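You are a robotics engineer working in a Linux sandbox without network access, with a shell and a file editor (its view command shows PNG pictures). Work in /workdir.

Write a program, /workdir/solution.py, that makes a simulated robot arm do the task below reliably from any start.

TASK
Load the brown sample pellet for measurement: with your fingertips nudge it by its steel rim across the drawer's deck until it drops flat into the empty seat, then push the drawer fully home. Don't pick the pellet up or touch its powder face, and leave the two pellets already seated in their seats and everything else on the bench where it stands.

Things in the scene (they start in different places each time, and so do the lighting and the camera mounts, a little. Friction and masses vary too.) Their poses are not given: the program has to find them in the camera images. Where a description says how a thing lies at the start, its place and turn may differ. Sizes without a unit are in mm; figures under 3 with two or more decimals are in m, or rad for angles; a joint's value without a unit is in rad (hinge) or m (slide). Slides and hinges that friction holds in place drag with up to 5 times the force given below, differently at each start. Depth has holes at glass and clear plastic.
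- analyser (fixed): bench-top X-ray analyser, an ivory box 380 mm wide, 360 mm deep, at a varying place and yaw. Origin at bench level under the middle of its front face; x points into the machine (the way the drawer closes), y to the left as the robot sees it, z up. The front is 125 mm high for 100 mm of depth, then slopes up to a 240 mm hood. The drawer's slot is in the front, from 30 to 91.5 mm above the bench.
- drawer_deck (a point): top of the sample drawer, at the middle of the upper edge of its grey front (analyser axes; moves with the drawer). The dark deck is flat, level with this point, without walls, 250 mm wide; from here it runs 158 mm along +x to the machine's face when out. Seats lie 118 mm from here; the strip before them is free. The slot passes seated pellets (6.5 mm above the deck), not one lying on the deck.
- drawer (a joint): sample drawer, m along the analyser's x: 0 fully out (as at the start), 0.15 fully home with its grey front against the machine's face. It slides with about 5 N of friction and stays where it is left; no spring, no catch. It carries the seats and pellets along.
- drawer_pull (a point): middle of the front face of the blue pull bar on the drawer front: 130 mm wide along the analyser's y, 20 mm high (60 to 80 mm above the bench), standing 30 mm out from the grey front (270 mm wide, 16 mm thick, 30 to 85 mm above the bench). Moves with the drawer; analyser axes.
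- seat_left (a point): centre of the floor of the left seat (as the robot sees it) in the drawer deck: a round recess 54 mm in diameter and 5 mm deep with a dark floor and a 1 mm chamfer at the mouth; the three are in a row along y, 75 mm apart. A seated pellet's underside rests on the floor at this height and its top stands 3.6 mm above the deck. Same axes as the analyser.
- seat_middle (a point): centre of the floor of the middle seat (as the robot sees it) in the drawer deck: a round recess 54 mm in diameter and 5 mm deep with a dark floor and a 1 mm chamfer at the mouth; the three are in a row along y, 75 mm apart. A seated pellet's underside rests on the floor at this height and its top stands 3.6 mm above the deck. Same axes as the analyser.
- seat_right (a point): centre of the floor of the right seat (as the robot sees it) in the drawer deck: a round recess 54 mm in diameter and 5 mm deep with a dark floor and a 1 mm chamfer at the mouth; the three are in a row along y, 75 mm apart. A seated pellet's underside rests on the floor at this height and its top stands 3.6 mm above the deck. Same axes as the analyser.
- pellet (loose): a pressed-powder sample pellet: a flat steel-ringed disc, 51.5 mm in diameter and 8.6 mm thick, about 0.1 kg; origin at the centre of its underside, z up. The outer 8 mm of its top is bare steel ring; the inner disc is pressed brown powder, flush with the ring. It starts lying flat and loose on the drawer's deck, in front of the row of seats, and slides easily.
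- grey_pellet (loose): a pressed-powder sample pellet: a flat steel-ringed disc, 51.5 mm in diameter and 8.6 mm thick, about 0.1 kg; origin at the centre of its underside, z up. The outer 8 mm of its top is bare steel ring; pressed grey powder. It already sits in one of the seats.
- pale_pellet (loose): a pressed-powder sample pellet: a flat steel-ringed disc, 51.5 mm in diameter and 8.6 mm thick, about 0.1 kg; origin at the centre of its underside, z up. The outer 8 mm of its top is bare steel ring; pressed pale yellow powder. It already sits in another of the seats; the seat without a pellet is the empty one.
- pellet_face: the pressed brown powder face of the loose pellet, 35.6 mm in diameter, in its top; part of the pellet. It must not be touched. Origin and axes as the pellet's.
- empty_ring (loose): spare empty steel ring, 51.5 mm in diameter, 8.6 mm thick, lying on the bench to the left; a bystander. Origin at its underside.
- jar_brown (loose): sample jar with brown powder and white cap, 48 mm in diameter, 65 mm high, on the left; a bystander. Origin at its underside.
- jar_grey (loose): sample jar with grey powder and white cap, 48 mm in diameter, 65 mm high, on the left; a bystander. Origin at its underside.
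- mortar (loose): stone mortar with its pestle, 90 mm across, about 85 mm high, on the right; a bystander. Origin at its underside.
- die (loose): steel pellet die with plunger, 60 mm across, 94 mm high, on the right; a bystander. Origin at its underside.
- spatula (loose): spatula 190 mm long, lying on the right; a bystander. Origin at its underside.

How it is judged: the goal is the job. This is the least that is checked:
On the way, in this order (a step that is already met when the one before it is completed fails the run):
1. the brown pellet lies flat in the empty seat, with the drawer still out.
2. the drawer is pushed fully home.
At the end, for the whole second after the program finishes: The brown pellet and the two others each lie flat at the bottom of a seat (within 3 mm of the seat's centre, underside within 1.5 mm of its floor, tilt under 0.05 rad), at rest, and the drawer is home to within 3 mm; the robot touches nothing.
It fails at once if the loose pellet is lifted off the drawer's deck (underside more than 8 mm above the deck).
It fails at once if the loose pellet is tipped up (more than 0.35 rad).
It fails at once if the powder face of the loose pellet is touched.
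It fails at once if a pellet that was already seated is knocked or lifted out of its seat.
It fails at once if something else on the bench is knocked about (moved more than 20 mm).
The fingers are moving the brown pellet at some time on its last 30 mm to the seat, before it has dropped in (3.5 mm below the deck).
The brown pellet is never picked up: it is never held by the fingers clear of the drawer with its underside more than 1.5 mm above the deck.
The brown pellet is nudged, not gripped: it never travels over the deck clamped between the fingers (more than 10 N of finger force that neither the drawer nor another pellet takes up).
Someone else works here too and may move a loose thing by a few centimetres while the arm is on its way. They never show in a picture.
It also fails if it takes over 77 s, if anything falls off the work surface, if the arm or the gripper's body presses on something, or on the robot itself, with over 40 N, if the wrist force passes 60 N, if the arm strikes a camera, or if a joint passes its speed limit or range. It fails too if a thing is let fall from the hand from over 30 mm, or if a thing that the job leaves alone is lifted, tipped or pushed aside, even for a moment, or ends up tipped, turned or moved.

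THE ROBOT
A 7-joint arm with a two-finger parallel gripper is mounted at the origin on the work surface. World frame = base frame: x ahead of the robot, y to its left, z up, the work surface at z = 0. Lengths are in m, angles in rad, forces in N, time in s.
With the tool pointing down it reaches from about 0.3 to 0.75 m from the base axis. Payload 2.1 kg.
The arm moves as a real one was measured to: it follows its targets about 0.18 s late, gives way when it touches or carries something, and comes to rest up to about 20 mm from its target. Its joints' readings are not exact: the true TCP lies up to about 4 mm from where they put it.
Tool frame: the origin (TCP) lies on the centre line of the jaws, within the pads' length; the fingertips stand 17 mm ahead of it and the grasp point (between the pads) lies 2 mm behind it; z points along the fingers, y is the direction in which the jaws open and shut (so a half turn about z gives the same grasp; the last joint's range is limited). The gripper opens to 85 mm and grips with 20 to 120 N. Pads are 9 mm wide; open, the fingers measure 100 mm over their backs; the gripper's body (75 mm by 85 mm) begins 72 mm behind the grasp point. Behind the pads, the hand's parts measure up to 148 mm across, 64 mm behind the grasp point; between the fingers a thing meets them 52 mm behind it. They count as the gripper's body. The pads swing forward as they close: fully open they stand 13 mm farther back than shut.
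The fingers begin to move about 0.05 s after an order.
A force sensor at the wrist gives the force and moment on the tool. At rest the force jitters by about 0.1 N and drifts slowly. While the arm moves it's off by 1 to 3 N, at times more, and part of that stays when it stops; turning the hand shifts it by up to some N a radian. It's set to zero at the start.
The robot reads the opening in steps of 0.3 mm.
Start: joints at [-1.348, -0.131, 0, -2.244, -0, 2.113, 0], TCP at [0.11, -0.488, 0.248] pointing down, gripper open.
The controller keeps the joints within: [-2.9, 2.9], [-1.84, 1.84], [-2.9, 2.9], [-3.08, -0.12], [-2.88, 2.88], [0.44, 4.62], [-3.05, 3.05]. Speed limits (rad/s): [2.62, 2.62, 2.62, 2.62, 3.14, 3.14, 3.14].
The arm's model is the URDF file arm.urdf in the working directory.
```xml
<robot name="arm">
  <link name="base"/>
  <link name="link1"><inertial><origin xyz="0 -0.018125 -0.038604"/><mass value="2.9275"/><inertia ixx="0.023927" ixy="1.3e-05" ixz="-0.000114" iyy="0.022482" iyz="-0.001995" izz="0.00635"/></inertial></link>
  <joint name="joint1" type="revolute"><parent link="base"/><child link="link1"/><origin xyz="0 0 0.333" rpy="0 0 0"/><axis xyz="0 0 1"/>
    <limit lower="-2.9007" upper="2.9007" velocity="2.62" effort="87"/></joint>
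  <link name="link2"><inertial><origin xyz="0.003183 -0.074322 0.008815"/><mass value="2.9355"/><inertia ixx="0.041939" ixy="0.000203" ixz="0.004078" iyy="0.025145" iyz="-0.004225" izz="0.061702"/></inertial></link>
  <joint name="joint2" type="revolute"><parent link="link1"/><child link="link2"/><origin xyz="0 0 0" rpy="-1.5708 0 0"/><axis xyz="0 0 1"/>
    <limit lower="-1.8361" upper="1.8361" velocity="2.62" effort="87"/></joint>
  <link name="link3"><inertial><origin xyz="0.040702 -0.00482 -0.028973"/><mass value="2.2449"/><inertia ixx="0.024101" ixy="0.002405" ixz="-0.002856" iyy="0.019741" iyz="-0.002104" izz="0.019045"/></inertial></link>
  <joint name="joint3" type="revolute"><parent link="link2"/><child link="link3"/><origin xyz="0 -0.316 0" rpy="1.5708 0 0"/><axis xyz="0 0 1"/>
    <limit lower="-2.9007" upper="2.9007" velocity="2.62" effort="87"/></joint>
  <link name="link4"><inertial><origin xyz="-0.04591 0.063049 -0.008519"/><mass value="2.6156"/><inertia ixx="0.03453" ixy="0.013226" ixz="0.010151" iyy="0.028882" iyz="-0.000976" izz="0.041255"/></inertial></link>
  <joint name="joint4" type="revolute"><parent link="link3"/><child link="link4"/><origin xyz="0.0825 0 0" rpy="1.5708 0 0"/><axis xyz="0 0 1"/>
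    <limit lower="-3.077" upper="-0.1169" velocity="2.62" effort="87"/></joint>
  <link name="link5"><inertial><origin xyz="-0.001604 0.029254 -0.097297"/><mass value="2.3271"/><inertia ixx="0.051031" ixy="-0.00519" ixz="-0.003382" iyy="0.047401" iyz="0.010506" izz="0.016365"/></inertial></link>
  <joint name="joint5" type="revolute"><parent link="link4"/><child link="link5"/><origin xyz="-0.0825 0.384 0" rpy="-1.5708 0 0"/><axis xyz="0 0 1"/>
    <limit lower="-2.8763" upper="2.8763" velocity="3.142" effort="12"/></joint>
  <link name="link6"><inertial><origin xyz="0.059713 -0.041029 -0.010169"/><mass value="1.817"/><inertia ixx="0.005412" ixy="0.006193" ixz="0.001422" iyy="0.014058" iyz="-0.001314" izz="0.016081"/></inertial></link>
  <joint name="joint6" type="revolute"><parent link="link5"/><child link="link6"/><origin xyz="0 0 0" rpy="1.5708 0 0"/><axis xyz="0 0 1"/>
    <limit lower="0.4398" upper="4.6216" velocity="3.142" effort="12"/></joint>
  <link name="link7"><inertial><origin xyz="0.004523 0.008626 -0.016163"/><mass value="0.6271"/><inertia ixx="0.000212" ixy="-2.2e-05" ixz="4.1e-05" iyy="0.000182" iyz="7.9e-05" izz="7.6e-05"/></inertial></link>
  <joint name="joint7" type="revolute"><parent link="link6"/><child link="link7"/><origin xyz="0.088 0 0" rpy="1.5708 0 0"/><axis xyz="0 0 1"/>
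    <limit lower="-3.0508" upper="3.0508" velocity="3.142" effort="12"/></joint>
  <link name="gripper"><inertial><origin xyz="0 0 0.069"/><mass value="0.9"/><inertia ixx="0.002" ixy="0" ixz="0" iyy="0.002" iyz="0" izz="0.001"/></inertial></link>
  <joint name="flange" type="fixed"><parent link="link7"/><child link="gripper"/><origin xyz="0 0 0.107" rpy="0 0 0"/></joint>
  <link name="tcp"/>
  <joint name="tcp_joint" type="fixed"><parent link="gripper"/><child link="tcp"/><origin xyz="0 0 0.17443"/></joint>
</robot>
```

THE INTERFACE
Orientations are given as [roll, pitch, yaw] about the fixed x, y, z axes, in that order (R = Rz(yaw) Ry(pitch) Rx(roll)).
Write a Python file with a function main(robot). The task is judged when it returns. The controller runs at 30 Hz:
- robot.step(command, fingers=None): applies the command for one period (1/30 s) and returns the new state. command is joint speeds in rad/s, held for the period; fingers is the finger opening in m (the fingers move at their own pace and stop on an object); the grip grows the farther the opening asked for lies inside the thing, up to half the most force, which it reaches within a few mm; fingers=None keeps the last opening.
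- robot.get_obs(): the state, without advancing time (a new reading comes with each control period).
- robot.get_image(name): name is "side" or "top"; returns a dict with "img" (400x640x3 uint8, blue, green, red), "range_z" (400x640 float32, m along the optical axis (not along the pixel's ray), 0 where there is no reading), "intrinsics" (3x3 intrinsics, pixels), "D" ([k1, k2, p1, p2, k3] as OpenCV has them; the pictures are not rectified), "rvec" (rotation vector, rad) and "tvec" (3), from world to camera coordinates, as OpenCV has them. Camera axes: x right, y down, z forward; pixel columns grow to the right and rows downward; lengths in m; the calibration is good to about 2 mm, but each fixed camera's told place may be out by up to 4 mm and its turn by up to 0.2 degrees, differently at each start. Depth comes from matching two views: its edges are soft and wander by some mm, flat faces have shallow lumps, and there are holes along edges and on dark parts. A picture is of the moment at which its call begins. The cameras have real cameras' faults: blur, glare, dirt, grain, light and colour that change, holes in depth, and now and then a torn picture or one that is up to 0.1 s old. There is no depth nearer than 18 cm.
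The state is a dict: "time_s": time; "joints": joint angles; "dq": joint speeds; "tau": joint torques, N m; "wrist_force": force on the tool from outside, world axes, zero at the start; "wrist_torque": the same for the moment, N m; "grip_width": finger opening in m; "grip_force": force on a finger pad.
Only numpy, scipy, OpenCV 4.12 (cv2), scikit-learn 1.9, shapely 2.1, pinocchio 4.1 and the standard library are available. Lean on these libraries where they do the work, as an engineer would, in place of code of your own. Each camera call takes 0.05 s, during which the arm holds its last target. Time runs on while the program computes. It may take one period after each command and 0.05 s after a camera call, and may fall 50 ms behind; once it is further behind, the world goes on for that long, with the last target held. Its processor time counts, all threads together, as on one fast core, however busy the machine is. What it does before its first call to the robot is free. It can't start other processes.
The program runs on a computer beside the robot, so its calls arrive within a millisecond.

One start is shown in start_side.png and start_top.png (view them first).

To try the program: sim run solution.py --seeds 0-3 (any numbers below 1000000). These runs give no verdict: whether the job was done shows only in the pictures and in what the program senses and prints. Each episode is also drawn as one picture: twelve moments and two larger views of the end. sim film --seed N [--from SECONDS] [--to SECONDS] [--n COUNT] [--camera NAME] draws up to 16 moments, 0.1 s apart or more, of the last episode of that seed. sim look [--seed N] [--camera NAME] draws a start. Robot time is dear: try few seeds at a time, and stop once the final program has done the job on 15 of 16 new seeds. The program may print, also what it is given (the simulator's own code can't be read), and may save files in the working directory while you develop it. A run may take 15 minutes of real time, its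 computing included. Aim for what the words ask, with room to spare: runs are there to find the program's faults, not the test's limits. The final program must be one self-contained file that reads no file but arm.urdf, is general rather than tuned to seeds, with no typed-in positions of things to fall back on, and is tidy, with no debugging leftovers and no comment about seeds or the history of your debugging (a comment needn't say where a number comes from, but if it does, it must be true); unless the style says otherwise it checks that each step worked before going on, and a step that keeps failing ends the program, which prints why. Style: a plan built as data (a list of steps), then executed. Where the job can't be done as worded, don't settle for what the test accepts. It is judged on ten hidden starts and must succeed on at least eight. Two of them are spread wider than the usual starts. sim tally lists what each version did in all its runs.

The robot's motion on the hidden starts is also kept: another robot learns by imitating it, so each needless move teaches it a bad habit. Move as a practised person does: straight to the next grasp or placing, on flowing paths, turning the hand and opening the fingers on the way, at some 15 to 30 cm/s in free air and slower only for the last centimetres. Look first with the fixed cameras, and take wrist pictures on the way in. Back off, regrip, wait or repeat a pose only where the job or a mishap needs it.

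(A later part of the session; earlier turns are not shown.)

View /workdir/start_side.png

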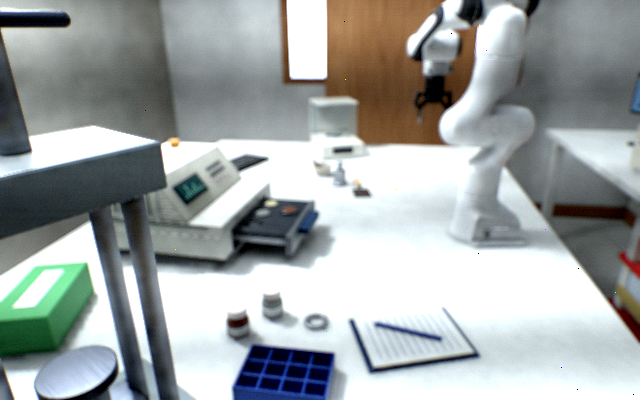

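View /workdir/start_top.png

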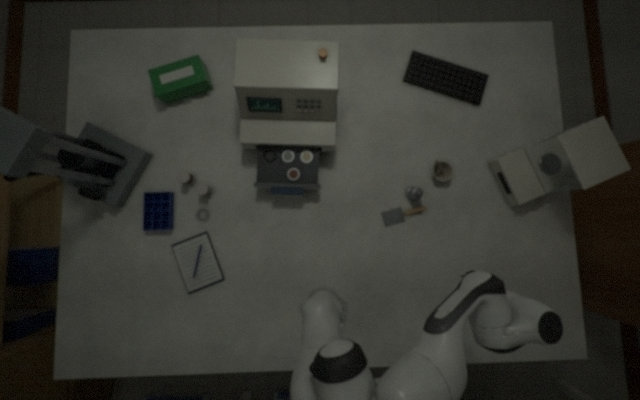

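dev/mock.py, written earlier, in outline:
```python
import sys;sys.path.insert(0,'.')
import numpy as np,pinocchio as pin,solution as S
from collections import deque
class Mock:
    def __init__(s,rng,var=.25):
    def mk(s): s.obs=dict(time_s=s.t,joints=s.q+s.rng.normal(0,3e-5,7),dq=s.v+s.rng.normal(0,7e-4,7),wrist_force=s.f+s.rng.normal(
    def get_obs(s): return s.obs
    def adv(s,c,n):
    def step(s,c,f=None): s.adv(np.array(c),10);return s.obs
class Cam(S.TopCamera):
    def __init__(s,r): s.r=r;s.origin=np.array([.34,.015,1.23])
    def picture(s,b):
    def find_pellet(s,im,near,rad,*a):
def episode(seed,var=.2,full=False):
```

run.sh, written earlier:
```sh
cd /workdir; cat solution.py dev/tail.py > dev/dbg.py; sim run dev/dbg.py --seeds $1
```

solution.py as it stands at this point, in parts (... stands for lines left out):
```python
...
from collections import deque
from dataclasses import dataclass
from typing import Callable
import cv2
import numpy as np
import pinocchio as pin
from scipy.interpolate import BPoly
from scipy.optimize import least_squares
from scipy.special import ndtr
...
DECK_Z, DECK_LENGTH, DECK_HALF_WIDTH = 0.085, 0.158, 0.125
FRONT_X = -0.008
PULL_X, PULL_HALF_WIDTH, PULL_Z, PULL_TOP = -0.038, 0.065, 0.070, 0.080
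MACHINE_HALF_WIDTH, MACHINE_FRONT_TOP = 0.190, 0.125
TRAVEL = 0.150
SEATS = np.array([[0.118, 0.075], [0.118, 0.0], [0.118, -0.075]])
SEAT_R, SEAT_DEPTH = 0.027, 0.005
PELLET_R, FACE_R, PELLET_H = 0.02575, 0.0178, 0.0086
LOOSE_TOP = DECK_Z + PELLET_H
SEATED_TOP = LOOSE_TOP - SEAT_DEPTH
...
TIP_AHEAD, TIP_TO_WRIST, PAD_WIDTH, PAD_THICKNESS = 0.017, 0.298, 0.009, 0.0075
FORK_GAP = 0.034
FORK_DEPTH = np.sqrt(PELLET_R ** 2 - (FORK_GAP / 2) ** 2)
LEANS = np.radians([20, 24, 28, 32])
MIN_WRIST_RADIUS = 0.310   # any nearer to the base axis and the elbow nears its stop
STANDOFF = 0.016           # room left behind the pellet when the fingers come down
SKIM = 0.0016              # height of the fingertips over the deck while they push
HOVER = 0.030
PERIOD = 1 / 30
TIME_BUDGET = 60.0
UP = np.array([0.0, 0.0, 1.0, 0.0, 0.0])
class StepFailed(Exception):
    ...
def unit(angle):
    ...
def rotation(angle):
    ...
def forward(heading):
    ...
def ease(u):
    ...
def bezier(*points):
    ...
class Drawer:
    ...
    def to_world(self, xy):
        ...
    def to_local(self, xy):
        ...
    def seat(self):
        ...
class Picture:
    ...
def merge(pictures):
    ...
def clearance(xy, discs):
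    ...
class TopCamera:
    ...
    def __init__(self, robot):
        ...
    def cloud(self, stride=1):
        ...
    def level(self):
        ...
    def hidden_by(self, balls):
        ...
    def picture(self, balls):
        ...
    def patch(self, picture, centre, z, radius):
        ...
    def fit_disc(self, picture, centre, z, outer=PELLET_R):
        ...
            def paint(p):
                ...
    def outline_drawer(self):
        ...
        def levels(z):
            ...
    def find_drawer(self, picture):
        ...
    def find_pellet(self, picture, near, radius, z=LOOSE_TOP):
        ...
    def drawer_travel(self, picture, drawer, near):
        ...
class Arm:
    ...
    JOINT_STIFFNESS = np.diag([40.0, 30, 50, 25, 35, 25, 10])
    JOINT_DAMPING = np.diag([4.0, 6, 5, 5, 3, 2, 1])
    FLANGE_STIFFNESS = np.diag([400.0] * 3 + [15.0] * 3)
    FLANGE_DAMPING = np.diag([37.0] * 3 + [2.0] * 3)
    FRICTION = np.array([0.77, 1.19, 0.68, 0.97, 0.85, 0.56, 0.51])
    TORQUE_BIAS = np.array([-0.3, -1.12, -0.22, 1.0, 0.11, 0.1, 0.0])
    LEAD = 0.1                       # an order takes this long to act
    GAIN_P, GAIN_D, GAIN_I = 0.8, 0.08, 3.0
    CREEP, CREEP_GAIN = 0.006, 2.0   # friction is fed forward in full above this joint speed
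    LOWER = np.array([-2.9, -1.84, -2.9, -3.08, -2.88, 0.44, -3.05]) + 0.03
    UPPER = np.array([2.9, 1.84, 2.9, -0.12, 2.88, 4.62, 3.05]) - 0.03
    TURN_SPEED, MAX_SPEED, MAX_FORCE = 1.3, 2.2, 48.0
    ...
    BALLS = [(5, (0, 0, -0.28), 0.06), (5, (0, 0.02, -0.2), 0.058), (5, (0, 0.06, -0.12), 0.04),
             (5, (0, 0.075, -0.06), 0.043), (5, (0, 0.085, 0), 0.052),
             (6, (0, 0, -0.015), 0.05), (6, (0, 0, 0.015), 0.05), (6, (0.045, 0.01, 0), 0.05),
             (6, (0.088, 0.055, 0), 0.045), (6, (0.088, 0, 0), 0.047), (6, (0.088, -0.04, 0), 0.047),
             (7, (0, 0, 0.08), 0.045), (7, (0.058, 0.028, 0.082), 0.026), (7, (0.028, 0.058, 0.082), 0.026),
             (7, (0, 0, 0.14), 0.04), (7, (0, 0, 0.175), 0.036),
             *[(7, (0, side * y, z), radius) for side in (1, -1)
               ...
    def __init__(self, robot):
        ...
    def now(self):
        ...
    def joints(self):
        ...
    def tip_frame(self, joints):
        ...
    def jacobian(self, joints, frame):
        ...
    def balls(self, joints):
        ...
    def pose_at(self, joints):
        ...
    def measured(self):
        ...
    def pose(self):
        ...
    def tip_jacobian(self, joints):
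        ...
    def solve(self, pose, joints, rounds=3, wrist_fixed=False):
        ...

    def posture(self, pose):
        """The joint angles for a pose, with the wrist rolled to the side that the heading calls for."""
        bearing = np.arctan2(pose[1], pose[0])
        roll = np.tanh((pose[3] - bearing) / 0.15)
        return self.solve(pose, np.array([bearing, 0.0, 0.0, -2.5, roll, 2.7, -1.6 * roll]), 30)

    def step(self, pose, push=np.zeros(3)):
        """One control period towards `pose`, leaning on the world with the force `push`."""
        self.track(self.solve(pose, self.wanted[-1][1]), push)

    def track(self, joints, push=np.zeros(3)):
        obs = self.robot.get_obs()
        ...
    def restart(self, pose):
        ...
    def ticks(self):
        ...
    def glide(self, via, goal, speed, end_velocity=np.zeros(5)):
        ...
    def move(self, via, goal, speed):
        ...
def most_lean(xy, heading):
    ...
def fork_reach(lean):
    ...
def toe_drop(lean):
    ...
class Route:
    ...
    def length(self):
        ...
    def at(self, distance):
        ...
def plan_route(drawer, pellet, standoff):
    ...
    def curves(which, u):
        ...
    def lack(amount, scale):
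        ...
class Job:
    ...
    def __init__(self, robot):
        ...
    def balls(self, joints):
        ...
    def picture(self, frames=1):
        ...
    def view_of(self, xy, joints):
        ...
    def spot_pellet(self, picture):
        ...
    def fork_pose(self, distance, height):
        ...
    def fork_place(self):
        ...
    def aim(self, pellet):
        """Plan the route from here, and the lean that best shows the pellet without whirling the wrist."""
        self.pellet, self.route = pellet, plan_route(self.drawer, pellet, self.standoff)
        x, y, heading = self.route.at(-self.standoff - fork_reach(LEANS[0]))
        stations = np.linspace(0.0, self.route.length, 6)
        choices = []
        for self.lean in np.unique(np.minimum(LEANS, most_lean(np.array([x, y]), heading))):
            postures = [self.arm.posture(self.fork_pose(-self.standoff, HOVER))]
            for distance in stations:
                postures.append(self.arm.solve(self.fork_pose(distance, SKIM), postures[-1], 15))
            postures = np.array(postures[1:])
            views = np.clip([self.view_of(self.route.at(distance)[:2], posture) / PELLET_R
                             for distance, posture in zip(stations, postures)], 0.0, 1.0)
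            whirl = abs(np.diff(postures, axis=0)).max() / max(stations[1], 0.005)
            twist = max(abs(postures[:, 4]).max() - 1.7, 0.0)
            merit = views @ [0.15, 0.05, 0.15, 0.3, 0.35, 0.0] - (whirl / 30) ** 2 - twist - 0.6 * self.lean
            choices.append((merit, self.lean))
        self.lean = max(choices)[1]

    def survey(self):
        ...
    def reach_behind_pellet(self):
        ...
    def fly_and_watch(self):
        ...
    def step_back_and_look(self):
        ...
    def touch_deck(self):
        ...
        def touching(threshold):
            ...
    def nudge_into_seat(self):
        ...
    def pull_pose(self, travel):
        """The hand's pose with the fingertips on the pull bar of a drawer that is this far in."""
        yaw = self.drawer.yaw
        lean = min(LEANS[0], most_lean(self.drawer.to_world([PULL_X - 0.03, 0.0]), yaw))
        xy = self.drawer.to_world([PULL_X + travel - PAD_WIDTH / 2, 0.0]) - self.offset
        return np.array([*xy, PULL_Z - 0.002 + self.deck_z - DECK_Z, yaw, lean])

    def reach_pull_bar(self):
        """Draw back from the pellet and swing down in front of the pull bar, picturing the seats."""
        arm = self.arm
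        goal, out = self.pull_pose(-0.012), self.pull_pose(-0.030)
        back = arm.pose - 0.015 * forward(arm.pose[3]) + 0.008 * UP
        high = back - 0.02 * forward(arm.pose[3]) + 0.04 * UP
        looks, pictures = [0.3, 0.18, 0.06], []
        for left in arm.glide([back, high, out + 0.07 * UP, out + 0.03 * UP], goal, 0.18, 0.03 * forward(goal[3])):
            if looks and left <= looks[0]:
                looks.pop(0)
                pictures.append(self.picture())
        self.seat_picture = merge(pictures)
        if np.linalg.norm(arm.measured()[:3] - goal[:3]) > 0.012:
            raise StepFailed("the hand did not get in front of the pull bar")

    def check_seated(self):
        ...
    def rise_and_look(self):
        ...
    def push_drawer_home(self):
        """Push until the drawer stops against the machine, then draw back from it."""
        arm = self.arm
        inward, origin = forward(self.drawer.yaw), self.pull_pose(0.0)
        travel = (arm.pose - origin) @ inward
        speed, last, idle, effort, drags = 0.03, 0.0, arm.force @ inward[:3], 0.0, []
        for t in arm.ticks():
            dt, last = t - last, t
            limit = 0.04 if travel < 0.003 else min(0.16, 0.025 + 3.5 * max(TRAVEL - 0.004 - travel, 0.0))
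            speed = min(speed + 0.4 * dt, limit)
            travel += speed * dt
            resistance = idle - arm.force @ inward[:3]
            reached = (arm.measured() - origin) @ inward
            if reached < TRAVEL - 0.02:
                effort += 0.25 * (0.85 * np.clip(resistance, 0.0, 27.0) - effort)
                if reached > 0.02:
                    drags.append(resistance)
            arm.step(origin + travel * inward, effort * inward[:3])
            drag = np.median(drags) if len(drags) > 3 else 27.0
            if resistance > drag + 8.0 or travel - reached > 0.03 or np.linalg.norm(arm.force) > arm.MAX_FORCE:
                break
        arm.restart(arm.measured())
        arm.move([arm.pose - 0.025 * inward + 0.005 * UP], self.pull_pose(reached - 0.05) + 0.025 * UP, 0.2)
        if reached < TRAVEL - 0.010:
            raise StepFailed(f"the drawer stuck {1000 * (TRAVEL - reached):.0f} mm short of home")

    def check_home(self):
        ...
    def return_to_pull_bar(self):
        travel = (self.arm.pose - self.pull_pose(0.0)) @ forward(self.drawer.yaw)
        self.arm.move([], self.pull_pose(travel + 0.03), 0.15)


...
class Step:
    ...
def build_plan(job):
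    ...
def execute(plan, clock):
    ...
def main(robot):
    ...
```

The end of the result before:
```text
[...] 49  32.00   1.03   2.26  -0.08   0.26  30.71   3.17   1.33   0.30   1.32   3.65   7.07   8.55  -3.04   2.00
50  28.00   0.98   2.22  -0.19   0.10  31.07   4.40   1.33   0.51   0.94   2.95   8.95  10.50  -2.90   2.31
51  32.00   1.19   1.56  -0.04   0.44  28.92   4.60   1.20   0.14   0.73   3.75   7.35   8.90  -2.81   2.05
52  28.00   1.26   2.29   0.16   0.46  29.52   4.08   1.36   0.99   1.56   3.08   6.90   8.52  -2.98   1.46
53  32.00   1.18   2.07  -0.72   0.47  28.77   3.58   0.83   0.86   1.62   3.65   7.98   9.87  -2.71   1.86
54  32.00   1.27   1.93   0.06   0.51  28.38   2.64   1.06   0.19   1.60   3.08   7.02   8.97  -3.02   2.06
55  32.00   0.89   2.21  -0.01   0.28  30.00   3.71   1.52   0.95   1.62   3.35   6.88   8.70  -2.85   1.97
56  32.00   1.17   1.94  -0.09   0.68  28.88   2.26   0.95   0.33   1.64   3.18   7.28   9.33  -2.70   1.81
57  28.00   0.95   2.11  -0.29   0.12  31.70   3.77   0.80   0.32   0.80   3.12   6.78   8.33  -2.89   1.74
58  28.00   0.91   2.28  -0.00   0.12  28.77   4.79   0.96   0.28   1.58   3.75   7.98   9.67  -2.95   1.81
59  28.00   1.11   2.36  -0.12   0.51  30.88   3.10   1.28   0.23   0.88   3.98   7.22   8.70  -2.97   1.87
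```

```bash
cd /workdir; cat > dev/m3.py <<'E'
import sys;sys.path.insert(0,'dev')
from mock import *
np.set_printoptions(precision=3,suppress=True,linewidth=200)
import mock
old=S.Job.reach_pull_bar
def f(j):
    n=len(j.arm.robot.log)
    try: old(j)
    finally:
        print(j.drawer,j.pull_pose(-.012),j.arm.pose,j.arm.measured())
        for l in j.arm.robot.log[n::4]:print(round(l[0],2),j.drawer.to_local(l[1][:2]+j.offset),l[1][2].round(3),l[2],j.arm.pose_at(l[2])[3:])
S.Job.reach_pull_bar=f
for s in(24,27,38):print(run(s))
E
OMP_NUM_THREADS=1 python3 dev/m3.py
```

```text
Drawer(origin=array([ 0.534, -0.06 ]), yaw=0.14940514899527635, empty=np.int64(2)) [ 0.48  -0.067  0.068  0.149  0.349] [ 0.48  -0.067  0.068  0.149  0.349] [ 0.48  -0.078  0.097  0.077  0.358]
6.98 [ 0.09  -0.068] 0.088 [-0.256  0.314 -0.    -2.382 -0.433  3.263  0.333] [-0.146  0.558]
7.12 [ 0.091 -0.064] 0.087 [-0.261  0.317  0.    -2.373 -0.499  3.259  0.381] [-0.134  0.557]
7.25 [ 0.096 -0.057] 0.088 [-0.282  0.327  0.    -2.333 -0.76   3.242  0.613] [-0.123  0.559]
7.38 [ 0.094 -0.054] 0.088 [-0.306  0.329  0.    -2.292 -1.063  3.22   0.884] [-0.118  0.561]
7.52 [ 0.078 -0.057] 0.083 [-0.326  0.319  0.    -2.274 -1.356  3.189  1.114] [-0.095  0.552]
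7.65 [ 0.042 -0.067] 0.088 [-0.345  0.231  0.    -2.359 -1.443  3.134  1.147] [-0.093  0.522]
7.78 [ 0.007 -0.061] 0.107 [-0.342  0.095  0.    -2.509 -1.228  3.108  0.93 ] [-0.097  0.492]
7.92 [-0.018 -0.047] 0.118 [-0.314 -0.015  0.    -2.634 -0.925  3.092  0.637] [-0.077  0.459]
8.05 [-0.035 -0.033] 0.119 [-0.267 -0.076  0.    -2.716 -0.624  3.079  0.357] [-0.041  0.425]
8.18 [-0.045 -0.021] 0.113 [-0.216 -0.095  0.    -2.757 -0.328  3.071  0.082] [0.001 0.394]
8.35 [-0.052 -0.014] 0.104 [-0.166 -0.092  0.    -2.77  -0.009  3.058 -0.222] [0.05  0.369]
8.5 [-0.056 -0.012] 0.097 [-0.139 -0.081  0.    -2.77   0.184  3.051 -0.407] [0.077 0.358]
24 the hand did not get in front of the pull bar
Drawer(origin=array([0.425, 0.121]), yaw=-0.18251127227928118, empty=np.int64(1)) [ 0.373  0.127  0.068 -0.183  0.297] [ 0.373  0.127  0.068 -0.183  0.297] [ 0.375  0.129  0.066 -0.186  0.293]
6.95 [ 0.097 -0.008] 0.088 [ 0.182  0.05   0.    -2.667  0.046  3.118 -0.048] [0.185 0.402]
7.08 [ 0.098 -0.008] 0.088 [ 0.18   0.051  0.    -2.664  0.038  3.116 -0.037] [0.18  0.401]
7.22 [ 0.095 -0.01 ] 0.091 [ 0.172  0.032  0.    -2.675 -0.005  3.106  0.029] [0.15  0.398]
7.35 [ 0.085 -0.012] 0.099 [ 0.167 -0.014  0.    -2.706 -0.073  3.089  0.137] [0.106 0.397]
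7.48 [ 0.065 -0.013] 0.109 [ 0.168 -0.096  0.    -2.765 -0.159  3.068  0.275] [0.057 0.398]
7.62 [ 0.032 -0.012] 0.119 [ 0.185 -0.209  0.    -2.856 -0.256  3.045  0.43 ] [0.014 0.399]
7.75 [-0.009 -0.009] 0.121 [ 0.22  -0.331  0.    -2.957 -0.359  3.019  0.595] [-0.017  0.398]
7.88 [-0.044 -0.005] 0.117 [ 0.26  -0.412  0.    -3.029 -0.458  2.993  0.756] [-0.045  0.392]
8.02 [-0.062 -0.002] 0.107 [ 0.288 -0.413  0.    -3.043 -0.55   2.968  0.903] [-0.079  0.371]
8.17 [-0.066  0.   ] 0.086 [ 0.297 -0.322  0.    -3.001 -0.636  2.953  1.039] [-0.129  0.328]
8.32 [-0.059  0.003] 0.07 [ 0.295 -0.223  0.    -2.94  -0.689  2.945  1.126] [-0.167  0.298]
27  23.00   1.06   2.31   0.27   0.33  32.21   3.07   1.49   0.34   1.25   3.45   6.95   8.43  -3.05   1.16
Drawer(origin=array([0.433, 0.015]), yaw=0.275283077522766, empty=np.int64(1)) [0.384 0.002 0.068 0.275 0.192] [0.384 0.002 0.068 0.275 0.192] [0.383 0.002 0.067 0.277 0.189]
7.55 [0.1   0.011] 0.089 [ 0.026  0.075  0.    -2.53  -1.586  2.986  1.838] [-0.269  0.559]
7.68 [0.1   0.011] 0.089 [ 0.026  0.074  0.    -2.531 -1.579  2.986  1.83 ] [-0.268  0.558]
7.82 [0.098 0.012] 0.091 [ 0.029  0.063  0.    -2.542 -1.528  2.981  1.765] [-0.256  0.55 ]
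7.95 [0.094 0.014] 0.094 [ 0.035  0.042  0.    -2.564 -1.443  2.977  1.656] [-0.232  0.536]
8.08 [0.087 0.016] 0.099 [ 0.04   0.007  0.    -2.598 -1.331  2.971  1.511] [-0.201  0.516]
8.22 [0.075 0.017] 0.106 [ 0.044 -0.045  0.    -2.649 -1.196  2.964  1.338] [-0.162  0.492]
8.35 [0.057 0.018] 0.113 [ 0.045 -0.118  0.    -2.717 -1.045  2.956  1.144] [-0.121  0.463]
8.48 [0.032 0.016] 0.119 [ 0.041 -0.207  0.    -2.801 -0.883  2.947  0.934] [-0.077  0.431]
8.62 [0.003 0.013] 0.122 [ 0.03  -0.301  0.    -2.891 -0.715  2.938  0.717] [-0.034  0.398]
8.75 [-0.025  0.009] 0.12 [ 0.017 -0.386  0.    -2.973 -0.545  2.928  0.499] [0.01  0.366]
8.88 [-0.044  0.004] 0.117 [ 0.004 -0.439  0.    -3.026 -0.381  2.921  0.288] [0.056 0.34 ]
9.02 [-0.052 -0.001] 0.113 [-0.004 -0.445  0.    -3.036 -0.227  2.907  0.09 ] [0.104 0.313]
9.15 [-0.059 -0.002] 0.1 [-0.006 -0.405  0.    -3.031 -0.088  2.906 -0.087] [0.156 0.273]
9.28 [-0.07   0.001] 0.08 [-0.003 -0.342  0.    -3.02   0.029  2.9   -0.239] [0.204 0.218]
9.43 [-0.062 -0.   ] 0.072 [ 0.004 -0.278  0.    -2.977  0.13   2.896 -0.366] [0.246 0.201]
9.58 [-0.056 -0.   ] 0.068 [ 0.008 -0.239  0.    -2.946  0.186  2.888 -0.438] [0.27  0.191]
38  32.00   1.13   1.98  -0.08   0.32  30.45   3.05   1.41   0.23   1.65   3.58   7.55   9.67  -3.05   2.05
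```

```bash
cd /workdir; python3 - <<'E'
s=open('solution.py').read()
def rep(a,b,n=1):
    global s
    assert s.count(a)>=1,a
    s=s.replace(a,b)
rep("""            whirl = abs(np.diff(postures, axis=0)).max() / max(stations[1], 0.005)
            twist = max(abs(postures[:, 4]).max() - 1.7, 0.0)
            merit = views @ [0.15, 0.05, 0.15, 0.3, 0.35, 0.0] - (whirl / 30) ** 2 - twist - 0.6 * self.lean
            choices.append((merit, self.lean))
""","""            whirl = abs(np.diff(postures, axis=0)).max() / max(stations[1], 0.005)
            strain = max(self.arm.wrist_strain(posture) for posture in postures)
            merit = views @ [0.15, 0.05, 0.15, 0.3, 0.35, 0.0] - (whirl / 30) ** 2 - strain - 0.6 * self.lean
            choices.append((merit, self.lean))
""")
rep("""    def step(self, pose, push""","""    def wrist_strain(self, joints):
        \"\"\"Zero for an easy posture; grows as the wrist rolls far over or nears its singular posture.\"\"\"
        per_turn = np.linalg.solve(np.delete(self.tip_jacobian(joints), 2, axis=1), [0, 0, 0, 0, 0, 1.0])
        return max(abs(joints[4]) - 1.7, 0.0) + max(abs(per_turn).max() / 6 - 1, 0.0)

    def step(self, pose, push""")
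rep("most_lean(self.drawer.to_world([PULL_X - 0.03, 0.0]), yaw)","most_lean(self.drawer.to_world([PULL_X - 0.055, 0.0]), yaw)")
rep("[back, high, out + 0.07 * UP, out + 0.03 * UP]","[back, high, out + 0.06 * UP, out + 0.025 * UP]")
rep("high = back - 0.02 * forward(arm.pose[3]) + 0.04 * UP","high = back - 0.02 * forward(arm.pose[3]) + 0.035 * UP")
rep("self.pull_pose(reached - 0.05) + 0.025 * UP","self.pull_pose(reached - 0.065) + 0.015 * UP")
rep("self.pull_pose(travel + 0.03)","self.pull_pose(travel + 0.045)")
open('solution.py','w').write(s)
E
OMP_NUM_THREADS=1 python3 dev/mock.py 120 > data/m.txt; grep -v '^ *[0-9]* *[0-9][0-9]\.' data/m.txt; python3 - <<'E'
import numpy as np
a=np.array([[float(x) for x in l.split()] for l in open('/workdir/data/m.txt') if len(l.split())==16 and '.' in l]);np.set_printoptions(precision=2,suppress=True,linewidth=200)
for p in(0,5,50,95,100):print(np.percentile(a,p,axis=0)[1:])
E
bash dev/run.sh 0,2,3,4
```

```text
     lean   zmin   zmax    lat   over    bar     Fz   vfly  vpush  vback     t0     t2     t3     q4     q7
27 the arm hides the pellet from the camera
[20.    0.08  1.56 -0.73  0.01 22.25  2.26  0.74  0.13  0.64  2.55  6.05  7.5  -3.08  0.52]
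[20.    0.42  1.78 -0.56  0.15 22.59  2.63  0.8   0.17  0.74  2.78  6.4   7.92 -3.04  1.38]
[32.    1.03  2.1  -0.06  0.36 23.75  3.77  1.09  0.37  1.32  3.32  7.3   9.02 -2.92  1.93]
[32.    1.2   2.49  0.34  0.79 25.5   4.92  1.4   0.92  1.64  4.02  8.97 10.69 -2.72  2.28]
[32.    1.3   2.68  0.92  1.31 25.94  5.11  2.25  1.36  1.7   4.28  9.3  11.28 -2.66  2.41]
seed 0: ran (14.18 s, 0.2 s of it while the program computed)
  peaks (forces smoothed over 0.04 s; joint_speed as a share of its limit): {'wrist_N': 25.37, 'joint_speed': 0.5}
  printed:
       edge -1.3
     0.40 find the drawe off [0. 0.] deck 85.0 pellet [39.5  8.6] rel seat [-107.8   39.2]
        [ 460.5 -123.1] yaw -11 empty 2 [-68.8 -37.8] lean 32
     3.47 reach behind t off [0. 0.] deck 85.0 pellet [39.8  8. ] rel seat [-107.2   38.8]
     4.53 touch the deck off [0. 0.] deck 84.8 
     7.95 nudge the pell off [ 1.4 -1.1] deck 84.8 pellet [105.2 -68.4] rel seat [-14.4   0.1]
     9.73 reach the pull off [ 1.4 -1.1] deck 84.8 
     9.73 confirm that t off [ 1.4 -1.1] deck 84.8 pellet [117.7 -75.1] rel seat [-0.2 -0.3]
    12.73 push the drawe off [ 1.4 -1.1] deck 84.8 
       edge 148.2
    12.88 confirm that t off [ 1.4 -1.1] deck 84.8 
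    data/run_41094809.pkl
seed 2: ran (14.6 s, 0.22 s of it while the program computed)
  peaks (forces smoothed over 0.04 s; joint_speed as a share of its limit): {'wrist_N': 25.98, 'joint_speed': 0.51}
  printed:
       edge -1.7
     0.42 find the drawe off [0. 0.] deck 85.0 pellet [ 40.8 -29.9] rel seat [-115.   -61.1]
        [505.2 -24. ] yaw -9 empty 0 [55.5 16.5] lean 28
     3.57 reach behind t off [0. 0.] deck 85.0 pellet [ 40.7 -30.6] rel seat [-115.4  -61.7]
     4.67 touch the deck off [0. 0.] deck 84.3 
     8.53 nudge the pell off [0.1 2.8] deck 84.3 pellet [102.8  69.2] rel seat [-16.2   1.3]
    10.22 reach the pull off [0.1 2.8] deck 84.3 
    10.22 confirm that t off [0.1 2.8] deck 84.3 pellet [119.5  74.8] rel seat [ 1.3 -0.8]
    13.15 push the drawe off [0.1 2.8] deck 84.3 
       edge 148.9
    13.30 confirm that t off [0.1 2.8] deck 84.3 
    data/run_39585990.pkl
seed 3: ran (13.36 s, 0.23 s of it while the program computed)
  peaks (forces smoothed over 0.04 s; joint_speed as a share of its limit): {'wrist_N': 26.34, 'joint_speed': 0.51}
  printed:
       edge -1.4
     0.42 find the drawe off [0. 0.] deck 85.0 pellet [ 51.7 -40. ] rel seat [-75.  -0.]
        [481.9 -39.2] yaw 2 empty 2 [-25.9 -25.9] lean 32
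     3.61 reach behind t off [0. 0.] deck 85.0 pellet [ 51.8 -40.1] rel seat [-74.9  -0.1]
     4.74 touch the deck off [0. 0.] deck 84.3 
     7.09 nudge the pell off [-2.2 -0.2] deck 84.3 pellet [104.6 -68.4] rel seat [-14.9  -0.4]
     8.97 reach the pull off [-2.2 -0.2] deck 84.3 
     8.97 confirm that t off [-2.2 -0.2] deck 84.3 pellet [118.4 -75.9] rel seat [ 0.8 -0.6]
    11.91 push the drawe off [-2.2 -0.2] deck 84.3 
       edge 146.9
    12.06 confirm that t off [-2.2 -0.2] deck 84.3 
    data/run_37948990.pkl
seed 4: ran (13.71 s, 0.19 s of it while the program computed)
  peaks (forces smoothed over 0.04 s; joint_speed as a share of its limit): {'wrist_N': 26.26, 'joint_speed': 0.45}
  printed:
       edge -1.8
     0.39 find the drawe off [0. 0.] deck 85.0 pellet [52.9 28.5] rel seat [-71.1  -0. ]
        [541.2 137.6] yaw -10 empty 1 [-33.2 -33.2] lean 32
     4.58 reach behind t off [0. 0.] deck 85.0 pellet [53.1 28.6] rel seat [-70.9   0.2]
     5.58 touch the deck off [0. 0.] deck 85.4 
     7.84 nudge the pell off [-2.2 -1.5] deck 85.4 pellet [99.   8.3] rel seat [-20.7   0. ]
     9.32 reach the pull off [-2.2 -1.5] deck 85.4 
     9.32 confirm that t off [-2.2 -1.5] deck 85.4 pellet [119.    0.2] rel seat [0.9 0.6]
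    12.26 push the drawe off [-2.2 -1.5] deck 85.4 
       edge 148.9
    12.41 confirm that t off [-2.2 -1.5] deck 85.4 
    data/run_38835536.pkl
seed 0 drawn, picture: /workdir/pics/film_12_0.png
seed 2 drawn, picture: /workdir/pics/film_12_2.png
seed 3 drawn, picture: /workdir/pics/film_12_3.png
seed 4 drawn, picture: /workdir/pics/film_12_4.png
4 run
```

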